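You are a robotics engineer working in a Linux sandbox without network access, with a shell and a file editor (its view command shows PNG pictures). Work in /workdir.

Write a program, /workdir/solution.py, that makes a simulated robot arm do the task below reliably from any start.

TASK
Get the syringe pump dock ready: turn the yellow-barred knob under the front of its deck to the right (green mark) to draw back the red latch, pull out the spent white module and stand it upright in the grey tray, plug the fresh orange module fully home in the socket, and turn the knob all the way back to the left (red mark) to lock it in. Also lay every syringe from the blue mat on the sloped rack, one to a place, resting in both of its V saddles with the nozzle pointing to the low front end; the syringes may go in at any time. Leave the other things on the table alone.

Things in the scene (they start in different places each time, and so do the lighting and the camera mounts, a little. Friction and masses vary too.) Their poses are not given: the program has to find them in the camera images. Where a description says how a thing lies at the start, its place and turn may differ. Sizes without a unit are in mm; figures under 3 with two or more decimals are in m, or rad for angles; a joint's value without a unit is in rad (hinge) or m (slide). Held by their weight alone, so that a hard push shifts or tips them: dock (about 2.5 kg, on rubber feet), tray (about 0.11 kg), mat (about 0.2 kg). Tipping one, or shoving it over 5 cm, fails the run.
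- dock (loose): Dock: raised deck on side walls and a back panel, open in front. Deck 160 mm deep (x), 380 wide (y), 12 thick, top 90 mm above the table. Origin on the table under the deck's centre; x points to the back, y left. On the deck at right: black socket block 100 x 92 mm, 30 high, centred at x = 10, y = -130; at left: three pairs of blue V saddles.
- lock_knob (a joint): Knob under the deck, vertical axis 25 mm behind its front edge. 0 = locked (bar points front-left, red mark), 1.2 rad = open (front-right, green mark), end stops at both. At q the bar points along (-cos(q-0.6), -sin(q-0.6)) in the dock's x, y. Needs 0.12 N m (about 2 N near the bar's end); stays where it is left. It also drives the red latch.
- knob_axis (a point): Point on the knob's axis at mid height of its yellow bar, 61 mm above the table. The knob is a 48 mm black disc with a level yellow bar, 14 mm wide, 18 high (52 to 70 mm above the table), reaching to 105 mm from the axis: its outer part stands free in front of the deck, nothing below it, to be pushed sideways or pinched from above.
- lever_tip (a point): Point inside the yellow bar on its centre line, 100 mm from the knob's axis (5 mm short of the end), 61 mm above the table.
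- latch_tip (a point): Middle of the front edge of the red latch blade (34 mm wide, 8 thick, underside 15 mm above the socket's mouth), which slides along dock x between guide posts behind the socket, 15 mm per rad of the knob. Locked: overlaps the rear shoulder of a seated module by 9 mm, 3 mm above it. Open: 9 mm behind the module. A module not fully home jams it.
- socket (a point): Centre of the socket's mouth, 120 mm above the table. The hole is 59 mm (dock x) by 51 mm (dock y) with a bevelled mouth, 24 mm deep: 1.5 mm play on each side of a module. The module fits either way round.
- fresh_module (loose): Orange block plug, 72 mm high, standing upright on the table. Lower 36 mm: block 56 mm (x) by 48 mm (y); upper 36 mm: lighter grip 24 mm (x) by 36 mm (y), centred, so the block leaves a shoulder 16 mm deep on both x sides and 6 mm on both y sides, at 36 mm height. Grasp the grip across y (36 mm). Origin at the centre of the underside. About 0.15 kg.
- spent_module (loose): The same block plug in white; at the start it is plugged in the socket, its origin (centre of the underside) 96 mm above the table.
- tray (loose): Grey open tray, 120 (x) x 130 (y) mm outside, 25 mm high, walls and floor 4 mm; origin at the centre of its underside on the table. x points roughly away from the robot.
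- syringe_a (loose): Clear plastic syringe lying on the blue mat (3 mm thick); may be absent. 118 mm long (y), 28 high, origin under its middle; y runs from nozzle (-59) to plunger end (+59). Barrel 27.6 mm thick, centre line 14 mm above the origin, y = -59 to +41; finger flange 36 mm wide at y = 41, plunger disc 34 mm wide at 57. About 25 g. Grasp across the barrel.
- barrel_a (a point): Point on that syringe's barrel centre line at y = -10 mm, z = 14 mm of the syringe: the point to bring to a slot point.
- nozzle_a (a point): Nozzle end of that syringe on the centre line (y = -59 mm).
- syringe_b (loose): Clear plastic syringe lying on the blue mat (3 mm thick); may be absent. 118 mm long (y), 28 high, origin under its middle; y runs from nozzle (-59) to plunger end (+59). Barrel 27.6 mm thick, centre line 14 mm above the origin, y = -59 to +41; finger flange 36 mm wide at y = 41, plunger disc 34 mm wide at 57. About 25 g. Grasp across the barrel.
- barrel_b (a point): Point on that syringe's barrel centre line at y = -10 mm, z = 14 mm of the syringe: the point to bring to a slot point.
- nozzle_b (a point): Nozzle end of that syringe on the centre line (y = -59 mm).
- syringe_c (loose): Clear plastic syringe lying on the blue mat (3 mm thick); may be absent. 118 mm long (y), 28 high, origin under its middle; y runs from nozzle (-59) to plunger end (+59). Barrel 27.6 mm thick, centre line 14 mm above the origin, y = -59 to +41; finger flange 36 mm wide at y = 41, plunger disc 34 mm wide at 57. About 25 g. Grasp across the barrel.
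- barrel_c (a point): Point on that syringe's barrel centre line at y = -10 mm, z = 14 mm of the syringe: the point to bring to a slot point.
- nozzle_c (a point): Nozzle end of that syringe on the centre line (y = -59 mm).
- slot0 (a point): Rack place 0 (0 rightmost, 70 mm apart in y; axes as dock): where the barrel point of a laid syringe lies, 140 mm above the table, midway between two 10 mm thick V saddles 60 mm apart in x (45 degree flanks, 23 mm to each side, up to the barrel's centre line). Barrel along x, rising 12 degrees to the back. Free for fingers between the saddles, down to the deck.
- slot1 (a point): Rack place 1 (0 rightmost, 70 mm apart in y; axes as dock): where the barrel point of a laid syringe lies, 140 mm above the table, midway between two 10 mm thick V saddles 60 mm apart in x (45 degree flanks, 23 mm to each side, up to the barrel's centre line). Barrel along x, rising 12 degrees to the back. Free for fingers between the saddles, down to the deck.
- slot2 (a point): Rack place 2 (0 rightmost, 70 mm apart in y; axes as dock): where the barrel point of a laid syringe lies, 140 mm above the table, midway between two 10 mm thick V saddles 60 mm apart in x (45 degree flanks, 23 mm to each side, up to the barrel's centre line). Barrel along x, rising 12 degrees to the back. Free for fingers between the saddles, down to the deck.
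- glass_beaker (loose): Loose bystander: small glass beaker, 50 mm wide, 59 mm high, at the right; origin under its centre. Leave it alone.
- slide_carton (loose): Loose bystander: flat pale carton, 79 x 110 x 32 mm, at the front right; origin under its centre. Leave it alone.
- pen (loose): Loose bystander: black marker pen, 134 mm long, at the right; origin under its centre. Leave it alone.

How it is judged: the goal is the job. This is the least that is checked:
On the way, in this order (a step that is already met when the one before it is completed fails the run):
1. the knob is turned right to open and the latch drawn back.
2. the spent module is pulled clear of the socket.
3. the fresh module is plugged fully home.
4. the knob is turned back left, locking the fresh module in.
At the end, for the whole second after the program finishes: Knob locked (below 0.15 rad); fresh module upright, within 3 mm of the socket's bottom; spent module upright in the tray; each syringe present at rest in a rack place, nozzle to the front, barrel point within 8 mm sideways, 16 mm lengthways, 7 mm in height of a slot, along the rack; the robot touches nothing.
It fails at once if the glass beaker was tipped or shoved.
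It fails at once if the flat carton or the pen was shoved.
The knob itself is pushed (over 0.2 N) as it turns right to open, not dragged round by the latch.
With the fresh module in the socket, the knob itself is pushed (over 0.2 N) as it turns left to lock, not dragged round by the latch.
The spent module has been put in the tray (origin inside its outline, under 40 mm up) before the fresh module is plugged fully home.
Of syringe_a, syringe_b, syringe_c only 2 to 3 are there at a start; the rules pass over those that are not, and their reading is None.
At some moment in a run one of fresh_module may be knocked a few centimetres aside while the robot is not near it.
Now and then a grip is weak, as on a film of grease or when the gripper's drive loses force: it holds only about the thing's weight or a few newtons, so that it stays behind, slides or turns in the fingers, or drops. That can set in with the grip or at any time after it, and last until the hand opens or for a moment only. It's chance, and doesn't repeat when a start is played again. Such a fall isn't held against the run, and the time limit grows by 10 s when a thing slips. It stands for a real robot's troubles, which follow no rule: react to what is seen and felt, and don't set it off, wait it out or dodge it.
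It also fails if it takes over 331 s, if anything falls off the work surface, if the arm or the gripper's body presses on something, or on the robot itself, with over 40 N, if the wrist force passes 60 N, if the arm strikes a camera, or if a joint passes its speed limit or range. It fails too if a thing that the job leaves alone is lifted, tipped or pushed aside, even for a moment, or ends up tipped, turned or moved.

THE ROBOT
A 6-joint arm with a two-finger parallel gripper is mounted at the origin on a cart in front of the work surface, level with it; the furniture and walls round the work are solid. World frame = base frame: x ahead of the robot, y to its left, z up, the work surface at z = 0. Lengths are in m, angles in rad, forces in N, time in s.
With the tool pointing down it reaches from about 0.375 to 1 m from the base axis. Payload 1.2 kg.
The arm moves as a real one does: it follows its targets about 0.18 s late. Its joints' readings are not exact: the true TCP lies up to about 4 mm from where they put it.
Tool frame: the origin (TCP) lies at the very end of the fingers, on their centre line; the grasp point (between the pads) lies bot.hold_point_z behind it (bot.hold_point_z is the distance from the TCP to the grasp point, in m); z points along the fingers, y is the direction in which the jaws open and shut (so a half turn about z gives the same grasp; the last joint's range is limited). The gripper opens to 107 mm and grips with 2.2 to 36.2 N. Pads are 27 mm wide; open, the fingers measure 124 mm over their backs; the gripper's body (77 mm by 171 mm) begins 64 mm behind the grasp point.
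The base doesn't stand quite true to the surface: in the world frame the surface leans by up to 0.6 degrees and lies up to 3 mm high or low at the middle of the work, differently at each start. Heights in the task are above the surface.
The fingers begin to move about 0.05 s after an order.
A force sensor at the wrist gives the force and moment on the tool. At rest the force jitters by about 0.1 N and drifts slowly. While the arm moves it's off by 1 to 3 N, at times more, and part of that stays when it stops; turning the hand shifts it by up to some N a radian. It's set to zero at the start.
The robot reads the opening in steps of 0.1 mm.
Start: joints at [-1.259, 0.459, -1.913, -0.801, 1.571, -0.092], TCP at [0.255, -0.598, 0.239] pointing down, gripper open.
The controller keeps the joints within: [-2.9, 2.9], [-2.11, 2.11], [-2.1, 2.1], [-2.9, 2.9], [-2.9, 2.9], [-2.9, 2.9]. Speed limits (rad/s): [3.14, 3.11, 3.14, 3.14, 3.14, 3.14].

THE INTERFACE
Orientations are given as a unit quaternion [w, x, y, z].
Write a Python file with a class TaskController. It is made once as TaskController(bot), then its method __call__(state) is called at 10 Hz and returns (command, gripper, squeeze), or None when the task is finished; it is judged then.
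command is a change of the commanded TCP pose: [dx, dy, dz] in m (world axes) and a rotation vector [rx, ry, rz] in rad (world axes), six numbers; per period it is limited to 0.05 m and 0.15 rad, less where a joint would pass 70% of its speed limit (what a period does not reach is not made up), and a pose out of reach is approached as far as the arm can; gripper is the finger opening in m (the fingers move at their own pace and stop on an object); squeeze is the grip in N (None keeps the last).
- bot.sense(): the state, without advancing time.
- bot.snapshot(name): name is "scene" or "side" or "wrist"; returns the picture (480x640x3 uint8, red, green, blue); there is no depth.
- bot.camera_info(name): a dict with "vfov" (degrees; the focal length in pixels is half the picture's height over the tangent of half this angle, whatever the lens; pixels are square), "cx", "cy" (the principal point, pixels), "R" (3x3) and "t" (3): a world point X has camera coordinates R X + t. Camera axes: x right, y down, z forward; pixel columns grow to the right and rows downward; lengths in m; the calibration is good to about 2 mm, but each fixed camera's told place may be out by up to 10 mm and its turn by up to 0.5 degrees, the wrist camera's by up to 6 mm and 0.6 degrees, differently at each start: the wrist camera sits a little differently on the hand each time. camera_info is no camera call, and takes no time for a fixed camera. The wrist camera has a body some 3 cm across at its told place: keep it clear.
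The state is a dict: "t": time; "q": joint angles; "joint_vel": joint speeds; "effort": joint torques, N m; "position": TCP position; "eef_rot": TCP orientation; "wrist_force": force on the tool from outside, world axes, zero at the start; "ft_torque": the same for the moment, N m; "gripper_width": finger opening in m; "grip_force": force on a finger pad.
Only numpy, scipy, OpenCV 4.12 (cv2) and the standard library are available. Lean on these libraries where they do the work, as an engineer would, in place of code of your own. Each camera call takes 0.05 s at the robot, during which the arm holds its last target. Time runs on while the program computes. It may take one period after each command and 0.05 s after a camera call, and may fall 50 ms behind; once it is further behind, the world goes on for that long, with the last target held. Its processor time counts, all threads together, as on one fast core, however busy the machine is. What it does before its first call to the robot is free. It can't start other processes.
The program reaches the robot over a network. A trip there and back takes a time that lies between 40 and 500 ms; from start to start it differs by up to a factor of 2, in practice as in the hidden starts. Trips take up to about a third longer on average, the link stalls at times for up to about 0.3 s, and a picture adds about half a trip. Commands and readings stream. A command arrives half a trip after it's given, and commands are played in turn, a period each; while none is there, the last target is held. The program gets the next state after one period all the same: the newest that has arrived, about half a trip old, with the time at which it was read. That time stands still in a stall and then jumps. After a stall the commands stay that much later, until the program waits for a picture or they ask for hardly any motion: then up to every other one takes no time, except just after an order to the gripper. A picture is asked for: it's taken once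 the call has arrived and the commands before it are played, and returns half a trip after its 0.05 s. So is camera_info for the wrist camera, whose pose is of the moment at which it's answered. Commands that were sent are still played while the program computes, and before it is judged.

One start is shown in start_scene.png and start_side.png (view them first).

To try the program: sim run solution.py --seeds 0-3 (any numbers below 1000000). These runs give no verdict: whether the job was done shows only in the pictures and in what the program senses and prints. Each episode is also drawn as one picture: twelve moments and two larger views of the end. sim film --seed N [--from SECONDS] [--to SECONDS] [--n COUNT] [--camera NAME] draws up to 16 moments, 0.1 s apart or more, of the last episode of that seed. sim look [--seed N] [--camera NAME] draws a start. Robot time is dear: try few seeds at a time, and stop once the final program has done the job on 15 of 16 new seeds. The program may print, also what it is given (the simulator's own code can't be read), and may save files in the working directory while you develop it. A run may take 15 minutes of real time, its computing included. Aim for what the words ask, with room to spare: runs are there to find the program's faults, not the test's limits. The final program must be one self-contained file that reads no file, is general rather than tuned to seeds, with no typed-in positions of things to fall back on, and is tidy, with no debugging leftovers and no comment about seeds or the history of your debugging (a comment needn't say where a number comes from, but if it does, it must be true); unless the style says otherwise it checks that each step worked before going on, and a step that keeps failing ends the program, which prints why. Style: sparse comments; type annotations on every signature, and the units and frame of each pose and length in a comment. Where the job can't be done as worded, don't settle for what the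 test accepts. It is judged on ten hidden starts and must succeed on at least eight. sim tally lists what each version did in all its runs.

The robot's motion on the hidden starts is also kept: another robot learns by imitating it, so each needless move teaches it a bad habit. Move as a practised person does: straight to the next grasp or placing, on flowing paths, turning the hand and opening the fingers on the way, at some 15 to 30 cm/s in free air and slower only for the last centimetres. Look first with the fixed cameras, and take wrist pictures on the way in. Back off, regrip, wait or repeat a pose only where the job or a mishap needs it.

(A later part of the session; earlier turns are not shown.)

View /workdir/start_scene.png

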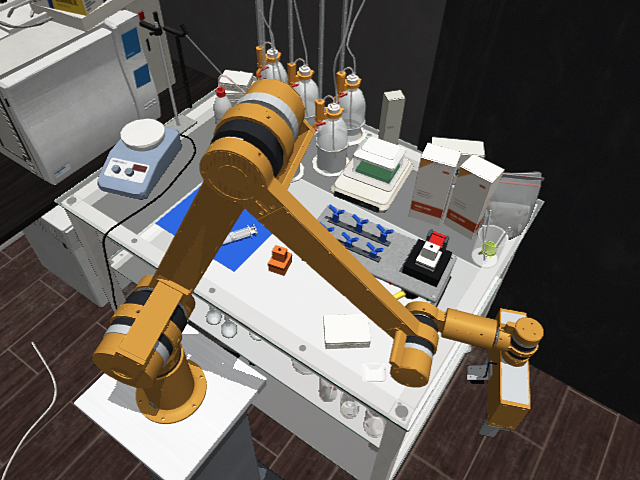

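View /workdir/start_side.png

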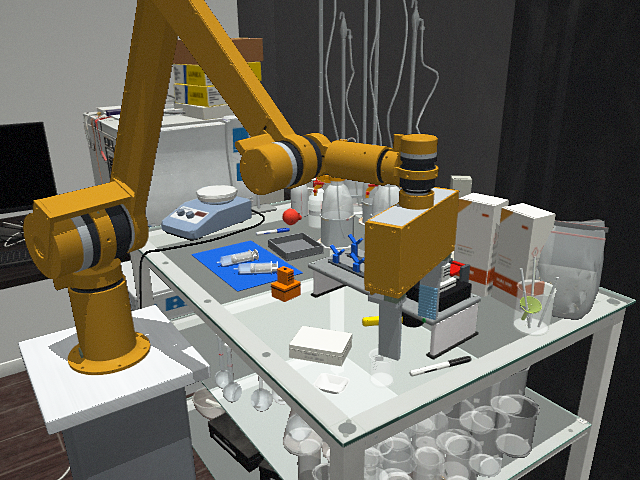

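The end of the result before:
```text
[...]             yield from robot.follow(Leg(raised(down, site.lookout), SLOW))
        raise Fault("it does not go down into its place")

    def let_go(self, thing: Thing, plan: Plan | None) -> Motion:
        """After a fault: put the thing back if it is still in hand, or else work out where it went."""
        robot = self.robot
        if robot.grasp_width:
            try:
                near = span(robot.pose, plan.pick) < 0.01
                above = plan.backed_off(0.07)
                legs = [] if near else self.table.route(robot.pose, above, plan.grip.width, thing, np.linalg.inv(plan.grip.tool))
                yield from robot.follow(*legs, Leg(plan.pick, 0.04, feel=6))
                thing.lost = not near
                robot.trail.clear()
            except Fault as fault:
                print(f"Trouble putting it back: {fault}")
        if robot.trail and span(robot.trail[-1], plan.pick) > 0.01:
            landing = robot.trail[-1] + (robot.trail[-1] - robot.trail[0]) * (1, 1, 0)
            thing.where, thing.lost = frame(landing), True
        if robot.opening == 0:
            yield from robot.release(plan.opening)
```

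```bash
cd /workdir && sed -n 200,320p p1.py; cat rv.py; ls keep d | head -80; ls *.py
```

```bash
cd /workdir && echo '{}' > drops.json; cat p1.py p2.py hook.py > dev.py; sim run dev.py --seeds 108,111 > o; cut -c1-220 o
```

```text
    body = lattice((-38.5, -85.5, -160), (38.5, 85.5, -75), (9, 9, 2))
    camera = lattice((58, 0, -175), (92, 33, -140), (2, 2, 2))
    flange = tool[:3, 3] - TOOL * tool[:3, 2]
    azimuth = bearing(flange) - np.arcsin(LATERAL / np.hypot(*flange[:2]))
    across = np.array([-np.sin(azimuth), np.cos(azimuth), 0])
    link = np.cross(tool[:3, 2], across)
    link *= WRIST_LINK / np.linalg.norm(link)
    wrist = [flange + link * along + across * aside - UP * 0.045
             for along, aside in product((0.5, 0.8, 1.2), (-0.1, -0.05, 0, 0.04))]
    return np.vstack([apply(tool, np.vstack([*fingers, body, camera])), wrist])


RACK_SLOPE = np.radians(12)
KNOB_OPEN = 1.2
KNOB_AXIS = np.array([-0.055, -0.120, 0.061])  # m, dock frame
SEAT = frame((0.010, -0.130, 0.096))  # a seated module in the dock frame
BARREL = np.array([0, -0.010, 0.014])  # m, syringe frame
SLOTS = [frame((0, y, 0.140), rot(1, -RACK_SLOPE) @ rot(2, -np.pi / 2)) @ frame(-BARREL)
         for y in (0, 0.07, 0.14)]  # racked syringes in the dock frame
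DECK = solid((-80, -190, 78), (80, 190, 90))
DOCK_SOLIDS = [DECK, solid((-80, -192, 0), (80, -172, 78)), solid((-80, 172, 0), (80, 192, 78)),
               solid((-40, -176, 90), (60, -84, 120)), solid((47, -158, 90), (104, -102, 153)),
               *[solid((x - 6, y - 24, 90), (x + 7, y + 24, top)) for y in (0, 70, 140) for x, top in ((-30, 135), (30, 147))]]
TRAY_SOLIDS = [solid((x0, y0, 0), (x1, y1, 25)) for x0, y0, x1, y1 in
               ((-60, -65, -56, 65), (56, -65, 60, 65), (-60, -65, 60, -61), (-60, 61, 60, 65))]
BAR_SOLID = solid((-105, -7, -9), (0, 7, 9))  # about the knob's axis, as is BAR
BAR = [box((-70, 0, 0), (70, 14, 18), "yellow", 4.4)]
LATCH = [box((56, -130, 139), (53.5, 34, 8), "red", 1)]  # locked
FITTINGS = rack_model() + [box((10, -130, 105.25), (100, 92, 30.5), "dark", 0.3)]
DECK_PLATE = [box((0, 0, 84.3), (161.1, 381.2, 12), "any", 5.9)]
DOCK = FITTINGS + DECK_PLATE
TRAY = [box((0, 0, 12.5), (120, 130, 25), "grey", 2)]
CARTON = [box((0, 0, 16), (79, 110, 32), "faint", 1)]
CARTON_SOLID = solid((-42, -58, 0), (42, 58, 34))
SYRINGE_ON_MAT = syringe_model("clear")
SYRINGE_IN_HAND = syringe_model("faint")
SYRINGE = SYRINGE_IN_HAND + [lathe("inner", (-18, 11.5, 11.5), (-9, 11.5, 11.5))]  # with the plunger's head


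# ---------------------------------------------------------------- vision

class Fit(NamedTuple):
    """Where a thing lies, and the share of its outline found there."""
    where: Frame
    score: float


def ramp(value: Array, low: float, high: float) -> Array:
    return np.clip((value - low) / (high - low), 0, 1)


class View:
    """A picture, with its camera's frame in the world and the pixels that the hand hides."""

    def __init__(self, image: Array, info: dict[str, Any], camera: Frame | None = None) -> None:
        darkest = cv2.erode(cv2.blur(image, (3, 3))[::8, ::8], np.ones((15, 15), np.uint8)).min(axis=2)
        haze = min(float(np.percentile(darkest, 5)), 60.0)
        self.image = np.maximum(image.astype(np.float32) - np.float32(haze), 0)
        self.focal = 240 / np.tan(np.radians(info["vfov"]) / 2)  # pixels
        self.centre = np.array([info["cx"], info["cy"]])
        self.camera = np.linalg.inv(frame(info["t"], info["R"])) if camera is None else camera
        self.hidden = np.zeros(image.shape[:2], bool)
        self.maps: dict[str | float, Array] = {}

    def project(self, points: Array) -> tuple[Array, Array]:
        """Pixels of world points, and the pixels per m at each."""
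        local = (points - self.camera[:3, 3]) @ self.camera[:3, :3]
        scale = self.focal / np.maximum(local[..., 2:], 0.01)
        return local[..., :2] * scale + self.centre, scale

    def lift(self, pixels: Array, height: float) -> Array:
        """World points at a height (m) that are seen at these pixels."""
        rays = np.c_[(pixels - self.centre) / self.focal, np.ones(len(pixels))] @ self.camera[:3, :3].T
        return self.camera[:3, 3] + rays * (height - self.camera[2, 3]) / rays[:, 2:]

    def map(self, paint: str) -> Array:
        """A picture that is higher by about 1 on the paint than round it."""
        if paint not in self.maps:
            r, g, b = cv2.split(self.image)
            self.maps[paint] = {
                "blue": lambda: ramp((b - r) / (b + 10), 0.3, 0.65),
                "clear": lambda: 1 - ramp((b - r) / (b + 10), 0.35, 0.75),
                "pad": lambda: ramp((b - r) / (b + 10), 0.16, 0.42) * ramp((b - r) / (b + 10), 0.85, 0.7),
                "red": lambda: ramp((r - np.maximum(g, b)) / (r + 10), 0.3, 0.6) * ramp((g - b) / (np.abs(r - b) + 1), 0.2, 0.12),
                "orange": lambda: ramp((r - b) / (r + 10), 0.3, 0.6) * ramp((g - b) / (np.abs(r - b) + 1), 0.68, 0.6),
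                "yellow": lambda: ramp((g - b) / (g + 10), 0.3, 0.6) * ramp(g / (r + 1), 0.68, 0.76),
                "brass": lambda: ramp((r - b) / (r + 10), 0.25, 0.6),
                "light": lambda: np.log(r + g + b + 45),
                "any": lambda: 2 * self.map("light"),
                "faint": lambda: 6 * self.map("light"),
                "inner": lambda: self.map("faint"),
                "dark": lambda: -1.5 * self.map("light"),
                "grey": lambda: -5 * self.map("light"),
                "dot": lambda: -self.map("light"),
            }[paint]()
        return self.maps[paint]

    def edge_maps(self, slack: float) -> Array:
        """For each of 12 directions, a picture that is high within slack pixels of an edge that faces that way."""
        if slack not in self.maps:
            light = cv2.GaussianBlur(np.log(self.image[..., 0] + self.image[..., 1] + 120) * 1000, (0, 0), 0.9)
            dx, dy = (cv2.Sobel(light, cv2.CV_32F, *order) for order in ((1, 0), (0, 1)))
            edges = (cv2.Canny(dx.astype(np.int16), dy.astype(np.int16), 50, 130, L2gradient=True) > 0) & ~self.hidden
            facing = np.arctan2(dy, dx)
            gaps = [cv2.distanceTransform(np.uint8(~edges | (np.abs(wrap(facing - angle, np.pi)) > 0.22)), cv2.DIST_L2, 3)
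                    for angle in np.arange(12) * np.pi / 12]
            near = np.exp(-0.5 * (np.minimum(gaps, 30) / np.float32(slack))**2)
            self.maps[slack] = near - 0.5 * near.mean(0)  # clutter has edges in every direction
        return self.maps[slack]

    def shows(self, points: Array) -> Array:
        pixels = self.project(points)[0]
        return (pixels > 5).all(-1) & (pixels < (634, 474)).all(-1) & ~pick(self.hidden, pixels)

    def cover(self, model: Model, margin: int = 0) -> Array:
        """Mask of a model given in the world, grown by a margin in pixels."""
        mask = np.zeros(self.hidden.shape, np.uint8)
        for part in model:
            pixels, scale = self.project(part.points)
            hull = cv2.convexHull(np.round(pixels * 4).astype(np.int32))
            cv2.fillConvexPoly(mask, hull, 1, shift=2)
import sys,p1 as S
from dbg import *
from load import load
L=load(sys.argv[1]);T=[]
ids=[int(a) for a in sys.argv[2:]] or range(len(L['views']))
for i in ids:
    v=L['views'][i];V=S.View(v['im'],v['info'],v['cam']);it=[]
    for j,w,sc,m,c in sorted([f for f in L['fits'] if f[0]==i],key=lambda f:-f[2]):
        m=[S.Part(*p) for p in m];ce=S.apply(w,np.vstack([p.points for p in m]).mean(0))
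        if np.allclose(c,np.eye(4)) or any(len(m)==len(m2) and np.linalg.norm(ce-c2)<.04 for m2,_,c2 in it): continue
        V.camera=c;it.append((m,w,ce))
    o=show(S,V,[x[:2] for x in it[:4]],.75 if len(ids)>6 else 1);cv2.putText(o,f"{i} {v['st']['t']:.1f}",(5,20),0,.6,(255,0,255),2);T.append(o)
sheet(T,4 if len(ids)>6 else 3)
d:
cal.pk
cal0000.pk
cal0111.pk
cal1000.pk
cal1111.pk
calb13.pk
calb21.pk
calb27.pk
calc0.pk
calc6.3.pk
q_0690.pk
q_0875.pk
q_2794.pk
q_2839.pk
q_3057.pk
q_3153.pk
q_4469.pk
q_4724.pk
q_4806.pk
q_5005.pk
q_6667.pk
q_7260.pk
q_7280.pk
q_7694.pk
q_8045.pk
q_8527.pk
q_8880.pk
q_9482.pk
q_9964.pk
r_5005.pk
r_6667.pk
r_7519.pk
r_7694.pk
r_8527.pk
r_9964.pk
s0_1799214468.772_895.pk
s0_1799214491.742_937.pk
s0_1799214493.103_938.pk
s0_1799214493.898_941.pk
s0_1799214494.849_940.pk
s0_1799214502.725_969.pk
s0_1799214503.100_972.pk
s0_1799214504.115_975.pk
s0_1799215697.539_1384.pk
s0_1799215697.582_1385.pk
s0_1799215698.217_1383.pk
s0_1799215698.599_1382.pk
s0_1799215709.033_1418.pk
s0_1799215709.225_1415.pk
s0_1799215710.012_1424.pk
s0_1799215710.078_1421.pk
s0_1799215719.637_1450.pk
s0_1799215720.070_1453.pk
s0_1799215720.096_1447.pk
s0_1799215720.714_1456.pk
s1_1799214663.137.pk
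s1_1799214665.864.pk
s1_1799214666.664.pk
s2_1799214949.081.pk
s2_1799215148.997.pk
s2_1799215150.013.pk

keep:
f_3057.pk
f_4724.pk
f_5005.pk
f_8045.pk
g_3057.pk
g_4724.pk
g_5005.pk
g_8045.pk
h_4724.pk
h_5005.pk
m_4806.pk
n_0690.pk
n_0875.pk
n_2794.pk
n_2839.pk
n_3153.pk
c1.py
c2.py
c3.py
c4.py
dbg.py
dev.py
hook.py
k.py
kin.py
load.py
p1.py
p2.py
probe0.py
probe1.py
probe2.py
raw.py
rp.py
rv.py
sol.py
sol_prev.py
solution.py
t1.py
t2.py
t3.py
t4.py
t5.py
t6.py
tr.py
u1.py
u10.py
u11.py
u12.py
u13.py
u14.py
u15.py
u16.py
u17.py
u18.py
u19.py
u2.py
u20.py
u3.py
u4.py
u5.py
u6.py
u7.py
u8.py
u9.py
v.py
v2.py
v3.py
v4.py
v5.py
vis.py
```

```text
seed 108: ran (79.25 s, 1.91 s of it while the program computed)
  peaks (forces smoothed over 0.04 s; joint_speed as a share of its limit): {'wrist_N': 11.2, 'joint_speed': 0.46}
  printed:
    d/q_9200.pk
    5.3 read_knob 0.074 [0.8, 0.8, 0.65, 0.66, 0.65, 0.84, 0.84, 0.95]
    5.3 survey dock [ 606.4 -145.9    2.5] [ 0.005 -0.003  0.02 ] tray [633.1 306.3   2. ] [ 0.001 -0.001 -0.175] [0.7, 0.25, 0.92, 0.5, 0.41]
    8.5 read_knob 1.205 [0.86]
    11.0 update_dock [ 607.7 -148.3    2.7] [ 0.004 -0.003  0.018] [0.93]
    11.0 sight spent module[ 619.8 -278.4   98.4] [ 0.003 -0.001  0.014] [1.0]
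    12.8 grasp [ 0.6232 -0.2784  0.1456  0.0128  0.4514  0.0032] w=0.036 skew=0.0 o=0.054 tray away=[ 0.     -0.0029  1.    ] []
    16.6 in_hand [ 1.2  0.  -1.8] [0.    0.014 0.   ] [0.74, 0.75]
    18.8 put [ 0. -0.  0.] [-0.  0.  0.] [0.73, 0.75]
    19.0 survey_loose_things [[0.618, 0.275], [0.432, 0.273], [0.443, 0.346], [0.449, 0.141], [0.437, -0.005]] [0.91, 0.72, 0.82, 0.88, 0.7, 0.74, 0.7, 0.68]
    21.8 sight fresh module[441.5  -5.7   2.5] [ 0.    -0.005  0.255] [0.98, 0.46]
    23.8 grasp [ 0.4432 -0.0053  0.0473  0.255   0.2553  0.0002] w=0.036 skew=0.0 o=0.054 dock away=[ 0.0001 -0.0002  1.    ] []
    26.6 in_hand [-1.4  0.   0.8] [0.    0.002 0.   ] [0.9]
    26.6 update_dock [ 607.5 -148.3    2.3] [ 0.004 -0.003  0.02 ] [0.97]
    29.0 put [-0.  0.  0.] [-0.  0.  0.] []
    30.6 update_dock [ 606.3 -146.3    2. ] [ 0.004 -0.003  0.02 ] [0.95]
    30.6 read_knob 1.204 [0.96]
    The fresh module is not home: trying again
    32.3 sight fresh module[ 620.  -278.9   96.9] [0.009 0.005 0.018] [0.68, 0.67, 0.27]
    34.1 grasp [ 0.6222 -0.2792  0.1416  0.0154  0.2451  0.009 ] w=0.036 skew=0.0 o=0.054 dock away=[ 0.0002 -0.0087  1.    ] []
    36.0 in_hand [ 0.2  0.  -1.6] [ 0.    -0.006  0.   ] [0.85]
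    36.0 update_dock [ 607.6 -148.1    2.5] [ 0.003 -0.003  0.02 ] [0.97]
    38.7 put [0. 0. 0.] [-0.  0. -0.] []
    40.4 update_dock [ 606.2 -146.4    2. ] [ 0.003 -0.003  0.02 ] [0.96]
    40.4 read_knob 1.204 [0.96]
    The fresh module is not home: trying again
    41.8 sight fresh module[ 620.3 -278.7   97.7] [0.007 0.001 0.017] [0.66, 0.67, 0.28]
    43.6 grasp [ 0.6224 -0.279   0.1424  0.0155  0.2488  0.0071] w=0.036 skew=0.0 o=0.054 dock away=[ 0.0001 -0.0068  1.    ] []
    45.4 in_hand [ 0.9  0.  -1.1] [ 0.    -0.003  0.   ] [0.78]
    45.4 update_dock [ 607.6 -148.2    2.5] [ 0.003 -0.003  0.02 ] [0.97]
    47.9 put [0. 0. 0.] [-0.  0. -0.] []
    49.8 update_dock [ 606.9 -147.     2.1] [ 0.003 -0.003  0.018] [0.95]
    49.8 read_knob 1.203 [0.96]
    The fresh module is not home: trying again
    51.1 sight fresh module[ 620.3 -278.8   97.7] [0.008 0.002 0.018] [0.64, 0.67, 0.09]
    53.0 grasp [ 0.6224 -0.2791  0.1424  0.0157  0.2478  0.0078] w=0.036 skew=0.0 o=0.054 dock away=[ 0.0001 -0.0076  1.    ] []
    54.9 in_hand [ 0.9  0.  -1.3] [ 0.    -0.002  0.   ] [0.81]
    54.9 update_dock [ 607.6 -148.2    2.5] [ 0.003 -0.003  0.02 ] [0.98]
    57.4 put [0. 0. 0.] [-0.  0.  0.] []
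    59.0 update_dock [ 606.3 -146.4    2. ] [ 0.003 -0.003  0.02 ] [0.96]
    59.0 read_knob 1.204 [0.96]
    The fresh module is not home: trying again
    60.4 sight fresh module[ 620.5 -278.8   97.6] [0.007 0.001 0.018] [0.66, 0.68, 0.27]
    62.3 grasp [ 0.6225 -0.279   0.1423  0.0168  0.2491  0.0068] w=0.036 skew=0.0 o=0.054 dock away=[ 0.0001 -0.0066  1.    ] []
    64.2 in_hand [ 0.9  0.  -1.4] [ 0.    -0.002  0.   ] [0.79]
    64.2 update_dock [ 607.7 -148.2    2.5] [ 0.002 -0.003  0.019] [0.98]
    66.8 put [0. 0. 0.] [-0.  0. -0.] []
    68.4 update_dock [ 606.4 -146.5    2. ] [ 0.002 -0.003  0.02 ] [0.96]
    68.4 read_knob 1.204 [0.96]
    The fresh module is not home: trying again
    69.8 sight fresh module[ 620.5 -278.8   97.6] [0.007 0.001 0.017] [0.66, 0.69, 0.22]
    71.7 grasp [ 0.6225 -0.279   0.1423  0.0153  0.2485  0.0068] w=0.036 skew=0.0 o=0.054 dock away=[ 0.0001 -0.0066  1.    ] []
    73.6 in_hand [ 1.   0.  -1.3] [ 0.    -0.004  0.   ] [0.79]
    73.6 update_dock [ 607.7 -148.3    2.4] [ 0.002 -0.004  0.019] [0.98]
    76.2 put [0. 0. 0.] [ 0.  0. -0.] []
    77.8 update_dock [ 606.4 -146.5    1.9] [ 0.002 -0.004  0.019] [0.96]
    77.8 read_knob 1.204 [0.96]
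    The fresh module is not home: trying again
    Stopped: the fresh module does not go home
seed 111: stopped at 254.12 s: the program stopped with an error, or used up its computing time (254.12 s, 116.41 s of it while the program computed)
  peaks (forces smoothed over 0.04 s; joint_speed as a share of its limit): {'wrist_N': 14.35, 'joint_speed': 0.48}
  printed:
    Traceback (most recent call last):
      File "/workdir/dev.py", line 1613, in __call__
        _dump('log',st,rb.target,rb.opening)
        ~~~~~^^^^^^^^^^^^^^^^^^^^^^^^^^^^^^^
      File "/workdir/dev.py", line 1552, in _dump
        if _F: _pk.dump(x,_F[0]);_F[0].flush()
                                 ~~~~~~~~~~~^^
    OSError: [Errno 27] File too large
    d/q_5393.pk
    5.5 read_knob 0.055 [0.82, 0.82, 0.65, 0.63, 0.22, 0.84, 0.84, 0.95]
    5.5 survey dock [ 566.4 -135.1    2.3] [-0.002  0.01   0.059] tray [559.7 405.1   2.4] [-0.     0.     0.178] [0.68, 0.6, 0.63, 0.48, 0.55]
    8.8 read_knob 1.205 [0.9]
    11.3 update_dock [ 567.5 -137.9    2.6] [-0.002  0.009  0.057] [0.89]
    11.3 sight spent module[ 585.8 -266.8   98.8] [-0.004  0.011  0.054] [0.97]
    13.3 grasp [ 0.5898 -0.2664  0.1459  0.0556  0.4393 -0.0045] w=0.036 skew=0.0 o=0.054 tray away=[-0.0002  0.0041  1.    ] []
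    17.6 in_hand [1.5 0.  4.1] [0.    0.005 0.   ] [0.7, 0.65]
    19.7 put [-0.  0.  0.] [-0.  0. -0.] [0.34, 0.4]
    20.0 survey_loose_things [[0.56, 0.405], [0.431, 0.239], [0.457, 0.325], [0.426, -0.012]] [0.94, 0.52, 0.7, 0.61, 0.56, 0.77, 0.72, 0.48]
    23.1 sight fresh module[430.3 -11.8   4. ] [-0.002 -0.     0.987] [0.98, 0.34]
    25.1 grasp [ 0.4313 -0.0101  0.0487  0.9878  0.25   -0.0017] w=0.036 skew=0.0 o=0.054 dock away=[-0.0013  0.0009  1.    ] []
    28.0 in_hand [-1.9  0.   1.9] [0.    0.012 0.   ] [0.91]
    28.0 update_dock [ 567.5 -137.9    2.2] [-0.003  0.009  0.058] [0.98]
    30.6 put [0. 0. 0.] [0. 0. 0.] []
    32.3 update_dock [ 566.3 -136.     1.8] [-0.003  0.009  0.062] [0.97]
    32.3 read_knob 1.197 [0.96]
    32.3 plug_in [ 0.1 -0.4 -0.5] [0.012 0.006 0.009] [0.72]
    35.4 read_knob 0.002 [0.79]
    38.9 sight syringe[434.7 239.2   8.3] [-0.001  0.001 -2.149] [0.52, 0.56, 0.24, 0.62, 0.61, 0.28]
    41.0 grasp [ 0.428   0.2436  0.0143 -0.5783 -0.0009  0.0013] w=0.0274 skew=0 o=0.045 dock away=[-0.0007 -0.0011  1.    ] []
    43.5 in_hand [0. 0. 0.] [0. 0. 0.] [0.84]
    43.5 update_dock [ 570.3 -138.1    3.2] [-0.003  0.009  0.061] [0.95]
    45.2 put [-0. -0. -0.] [-0.  0. -0.] []
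    48.5 sight syringe[470.7 325.9   8.6] [-0.01   0.002  0.556] [0.6, 0.58, 0.27]
    50.6 grasp [ 0.4749  0.3191  0.0147  2.1265 -0.0097  0.002 ] w=0.0274 skew=0 o=0.045 dock away=[0.0017 0.001  1.    ] []
    53.7 in_hand [0. 0. 0.] [0. 0. 0.] [0.88]
    53.7 update_dock [ 569.1 -138.2    2.9] [-0.004  0.009  0.057] [0.8]
    55.3 put [0. 0. 0.] [-0.  0.  0.] []
    56.7 update_dock [ 569.  -138.2    3.7] [-0.004  0.009  0.057] [0.69]
    57.6 inspect (False, [(False, [3.0, 140.0, 140.0]), (False, [1.0, 70.0, 140.0])]) [0.32, 0.25, 0.3, 0.25, 0.29, 0.13, 0.52, 0.32]
    Trouble with the spent module: it is nowhere to be seen
    127.3 search spent module[563.8 408.   11.2] [ 0.095 -0.063  0.5  ] [0.28, 0.23, 0.18, 0.21, 0.29, 0.21, 0.16, 0.16]
    Trouble with the spent module: it is not where it was
    Trouble with the spent module: it is nowhere to be seen
    Trouble with the spent module: it is nowhere to be seen
    Trouble with the spent module: it is nowhere to be seen
    Traceback (most recent call last):
      File "/workdir/dev.py", line 1604, in __call__
        try: r=_TC.__call__(self,st)
               ~~~~~~~~~~~~^^^^^^^^^
      File "/workdir/dev.py", line 1123, in __call__
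        return next(self.script), self.robot.opening, self.robot.squeeze
               ~~~~^^^^^^^^^^^^^
      File "/workdir/dev.py", line 1142, in run
        yield from self.deliver(self.spent, TRAY_SITE)
      File "/workdir/dev.py", line 1436, in deliver
        yield from self.search(thing)
      File "/workdir/dev.py", line 1567, in g
        r=yield from f(*a,**k);log(name,show(r,*a),_last[-8:]);_last.clear();return r
          ^^^^^^^^^^^^^^^^^^^^
      File "/workdir/dev.py", line 1323, in search
        view = yield from self.robot.look()
               ^^^^^^^^^^^^^^^^^^^^^^^^^^^^
      File "/workdir/dev.py", line 781, in look
        view = self.view("wrist")
      File "/workdir/dev.py", line 772, in view
        view = View(image, self.lenses[name], self.tool() @ self.mounts[name])
      File "/workdir/dev.py", line 1557, in _vinit
        _vi(self,image,info,camera);self._id=_n[0];_n[0]+=1;_V[:]=[self];_dump('view',dict(im=image,info=info,cam=self.camera,st=_R[0].state))
                                                                         ~~~~~^^^^^^^^^^^^^^^^^^^^^^^^^^^^^^^^^^^^^^^^^^^^^^^^^^^^^^^^^^^^^^^^
      File "/workdir/dev.py", line 1552, in _dump
        if _F: _pk.dump(x,_F[0]);_F[0].flush()
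               ~~~~~~~~^^^^^^^^^
    OSError: [Errno 27] File too large
    
    Exception ignored in: <_io.BufferedWriter name='d/q_5393.pk'>
    OSError: [Errno 27] File too large
seed 108 drawn, picture: /workdir/pics/film_84_108.png
seed 111 drawn, picture: /workdir/pics/film_84_111.png
2 run
```

```bash
cd /workdir && cp d/q_9200.pk keep/p_9200.pk; cp d/q_5393.pk keep/p_5393.pk; cat load.py dbg.py; sed -n 320,352p p1.py; python3 -c "
from load import load
for k in ('9200','5393'):
    L=load(k);print([(i,round(v['st']['t'],1)) for i,v in enumerate(L['views'])][:30])
"; du -sh d keep; ls -la d/q_* keep
```

```text
import pickle,os
def load(k):
    L=dict(log=[],views=[],fits=[]);f=open(f'keep/{k}.pk' if '_' in k else f'd/q_{k}.pk','rb')
    while True:
        try: x=pickle.load(f)
        except Exception: return L
        if x[0]=='view': L['views'].append(x[1])
        else: L['log' if x[0]=='log' else 'fits'].append(x[1:])
import numpy as np,cv2,pickle,glob,time
np.set_printoptions(precision=3,suppress=True,linewidth=200)
def show(S,view,items,k=1,crop=None):
    o=cv2.resize((255*(view.image[...,::-1]/255)**.7).astype('u1'),None,fx=k,fy=k,interpolation=cv2.INTER_CUBIC)
    for m,w in items:
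        ol=S.Outline(view,m,w,3)
        for p in ol.pixels(w): cv2.circle(o,tuple(np.round(((p+.5)*k-.5)*16).astype(int)),14,(0,255,0),-1,cv2.LINE_AA,4)
    if crop: o=o[int(crop[1]*k):int(crop[3]*k),int(crop[0]*k):int(crop[2]*k)]
    return o
def sheet(t,n,f='pics/t.png'):
    t=t+[t[0]*0]*(-len(t)%n); cv2.imwrite(f,np.vstack([np.hstack(t[i:i+n]) for i in range(0,len(t),n)]))
def ds(F):
    from scipy.spatial.transform import Rotation as R
    return f"{np.round(F.where[:3,3]*1000,1)} {np.round(R.from_matrix(F.where[:3,:3]).as_euler('xyz'),3)} s={F.score:.2f}"
            cv2.fillConvexPoly(mask, hull, 1, shift=2)
            cv2.polylines(mask, [hull], True, 1, int(2 * (part.radius * scale.min() + margin)) + 1, shift=2)
        return mask > 0

    def hide(self, model: Model) -> None:
        self.hidden |= self.cover(model, 4)


def pixel_index(pixels: Array) -> tuple[Array, Array]:
    index = np.rint(pixels).astype(int)
    return np.clip(index[..., 1], 0, 479), np.clip(index[..., 0], 0, 639)


def pick(picture: Array, pixels: Array) -> Array:
    return picture[pixel_index(pixels)]


def contrast(step: Array, paint: str) -> Array:
    return np.tanh(np.abs(step) if paint in ("any", "faint", "inner") else step)


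class Outline:
    """Points spaced along the visible silhouette of a model, with their outward normals in the picture."""

    def __init__(self, view: View, model: Model, where: Frame, spacing: float, clip: bool = True) -> None:
        self.view = view
        world, pieces = placed(where, model), []
        covers = {paint: view.cover([p for p in world if p.paint == paint]) for paint in {p.paint for p in model}}
        for part, seen in zip(model, world):
            pixels, scale = view.project(seen.points)
            if scale.max() > view.focal / 0.02:
                continue
            hull = cv2.convexHull(pixels.astype(np.float32), returnPoints=False)[:, 0]
[(0, 0.3), (1, 0.3), (2, 5.0), (3, 5.3), (4, 8.5), (5, 11.0), (6, 16.6), (7, 19.0), (8, 21.8), (9, 26.6), (10, 30.6), (11, 32.0), (12, 32.3), (13, 36.0), (14, 40.4), (15, 41.8), (16, 45.4), (17, 49.5), (18, 49.8), (19, 51.1), (20, 54.9), (21, 59.0), (22, 60.4), (23, 64.2), (24, 68.4), (25, 69.8), (26, 73.6), (27, 77.8)]
[(0, 0.4), (1, 0.4), (2, 5.3), (3, 5.5), (4, 8.8), (5, 11.3), (6, 17.6), (7, 20.0), (8, 23.1), (9, 28.0), (10, 32.3), (11, 35.4), (12, 38.9), (13, 43.5), (14, 48.2), (15, 48.5), (16, 53.7), (17, 56.7), (18, 57.3), (19, 57.6), (20, 60.8), (21, 65.7), (22, 66.0), (23, 70.1), (24, 75.2), (25, 78.6), (26, 83.4), (27, 88.6), (28, 92.0), (29, 95.8)]
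684M	d
688M	keep
-rw-r--r-- 1 agent agent 20253579 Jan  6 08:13 d/q_0690.pk
-rw-r--r-- 1 agent agent 20218424 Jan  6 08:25 d/q_0875.pk
-rw-r--r-- 1 agent agent 22173024 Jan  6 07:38 d/q_2794.pk
-rw-r--r-- 1 agent agent 20291532 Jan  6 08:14 d/q_2839.pk
-rw-r--r-- 1 agent agent 21151796 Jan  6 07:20 d/q_3057.pk
-rw-r--r-- 1 agent agent 20201458 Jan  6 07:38 d/q_3153.pk
-rw-r--r-- 1 agent agent 20256418 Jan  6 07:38 d/q_4469.pk
-rw-r--r-- 1 agent agent 21992083 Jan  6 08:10 d/q_4724.pk
-rw-r--r-- 1 agent agent 24144908 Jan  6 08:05 d/q_4806.pk
-rw-r--r-- 1 agent agent 21134142 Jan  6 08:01 d/q_5005.pk
-rw-r--r-- 1 agent agent 67108864 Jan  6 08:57 d/q_5393.pk
-rw-r--r-- 1 agent agent 22981049 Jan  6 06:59 d/q_6667.pk
-rw-r--r-- 1 agent agent 21087175 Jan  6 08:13 d/q_7260.pk
-rw-r--r-- 1 agent agent 19185552 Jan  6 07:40 d/q_7280.pk
-rw-r--r-- 1 agent agent 19186004 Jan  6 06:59 d/q_7694.pk
-rw-r--r-- 1 agent agent 24595833 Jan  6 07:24 d/q_8045.pk
-rw-r--r-- 1 agent agent 20293373 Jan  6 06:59 d/q_8527.pk
-rw-r--r-- 1 agent agent 19275914 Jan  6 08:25 d/q_8880.pk
-rw-r--r-- 1 agent agent 26663088 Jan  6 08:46 d/q_9200.pk
-rw-r--r-- 1 agent agent 20334298 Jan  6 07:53 d/q_9482.pk
-rw-r--r-- 1 agent agent 23981740 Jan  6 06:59 d/q_9964.pk

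keep:
total 704100
drwxr-xr-x 2 agent agent     4096 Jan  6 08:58 .
drwxr-xr-x 5 agent agent     4096 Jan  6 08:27 ..
-rw-r--r-- 1 agent agent 20182678 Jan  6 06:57 f_3057.pk
-rw-r--r-- 1 agent agent 32375713 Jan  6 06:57 f_4724.pk
-rw-r--r-- 1 agent agent 13351539 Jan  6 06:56 f_5005.pk
-rw-r--r-- 1 agent agent 21129462 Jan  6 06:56 f_8045.pk
-rw-r--r-- 1 agent agent 21151796 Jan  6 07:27 g_3057.pk
-rw-r--r-- 1 agent agent 43999237 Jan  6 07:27 g_4724.pk
-rw-r--r-- 1 agent agent 48936798 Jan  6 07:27 g_5005.pk
-rw-r--r-- 1 agent agent 24595833 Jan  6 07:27 g_8045.pk
-rw-r--r-- 1 agent agent 18096865 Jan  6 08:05 h_4724.pk
-rw-r--r-- 1 agent agent 21134142 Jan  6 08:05 h_5005.pk
-rw-r--r-- 1 agent agent 24144908 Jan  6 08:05 m_4806.pk
-rw-r--r-- 1 agent agent 20253579 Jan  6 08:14 n_0690.pk
-rw-r--r-- 1 agent agent 20218424 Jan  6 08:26 n_0875.pk
-rw-r--r-- 1 agent agent 22173024 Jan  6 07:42 n_2794.pk
-rw-r--r-- 1 agent agent 20291532 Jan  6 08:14 n_2839.pk
-rw-r--r-- 1 agent agent 20201458 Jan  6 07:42 n_3153.pk
-rw-r--r-- 1 agent agent 20256418 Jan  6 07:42 n_4469.pk
-rw-r--r-- 1 agent agent 15438606 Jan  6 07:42 n_4806.pk
-rw-r--r-- 1 agent agent 22981049 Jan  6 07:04 n_6667.pk
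-rw-r--r-- 1 agent agent 21087175 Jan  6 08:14 n_7260.pk
-rw-r--r-- 1 agent agent 19185552 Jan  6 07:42 n_7280.pk
-rw-r--r-- 1 agent agent 19186004 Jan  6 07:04 n_7694.pk
-rw-r--r-- 1 agent agent 21141641 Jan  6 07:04 n_8045.pk
-rw-r--r-- 1 agent agent 20293373 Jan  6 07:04 n_8527.pk
-rw-r--r-- 1 agent agent 19275914 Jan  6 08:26 n_8880.pk
-rw-r--r-- 1 agent agent 32016898 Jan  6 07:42 n_9482.pk
-rw-r--r-- 1 agent agent 23981740 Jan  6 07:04 n_9964.pk
-rw-r--r-- 1 agent agent    26727 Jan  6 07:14 p1_old.py
-rw-r--r-- 1 agent agent    40796 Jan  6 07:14 p2_old.py
-rw-r--r-- 1 agent agent 67108864 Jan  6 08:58 p_5393.pk
-rw-r--r-- 1 agent agent 26663088 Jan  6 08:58 p_9200.pk
```

```bash
cd /workdir && sed -n 352,372p p1.py; python3 rv.py p_9200 10 14 21 >/dev/null; cp pics/t.png pics/t2.png; python3 rv.py p_5393 0 3 6 7 18 19
```

View /workdir/pics/t2.png

View /workdir/pics/t.png

```text
            hull = cv2.convexHull(pixels.astype(np.float32), returnPoints=False)[:, 0]
            ring = np.r_[hull, hull[0]]
            sides = np.diff(pixels[ring], axis=0)
            lengths = np.linalg.norm(sides, axis=1) + 1e-9
            along = np.arange(spacing / 2, lengths.sum(), spacing)
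            side = np.searchsorted(np.cumsum(lengths), along)
            rest = ((np.cumsum(lengths)[side] - along) / lengths[side])[:, None]
            points = part.points[ring[side]] * rest + part.points[ring[side + 1]] * (1 - rest)
            normals = np.c_[sides[side, 1], -sides[side, 0]] / lengths[side, None]
            pads = normals * part.radius * scale.mean()
            outside = view.project(apply(where, points))[0] + pads + 2.5 * normals
            keep = ~pick(covers[part.paint], outside)
            if clip:
                keep &= ~pick(view.hidden, outside) & (outside > 5).all(1) & (outside < (634, 476)).all(1)
            pieces.append((points[keep], normals[keep], pads[keep], np.full(keep.sum(), part.paint)))
        self.points, self.normals, self.pads, self.paints = (np.concatenate(column) for column in zip(*pieces))
        self.found, self.edges = np.zeros(len(self.points), bool), self.pixels(where)

    def pixels(self, where: Frame) -> Array:
        return self.view.project(apply(where, self.points))[0] + self.pads
```

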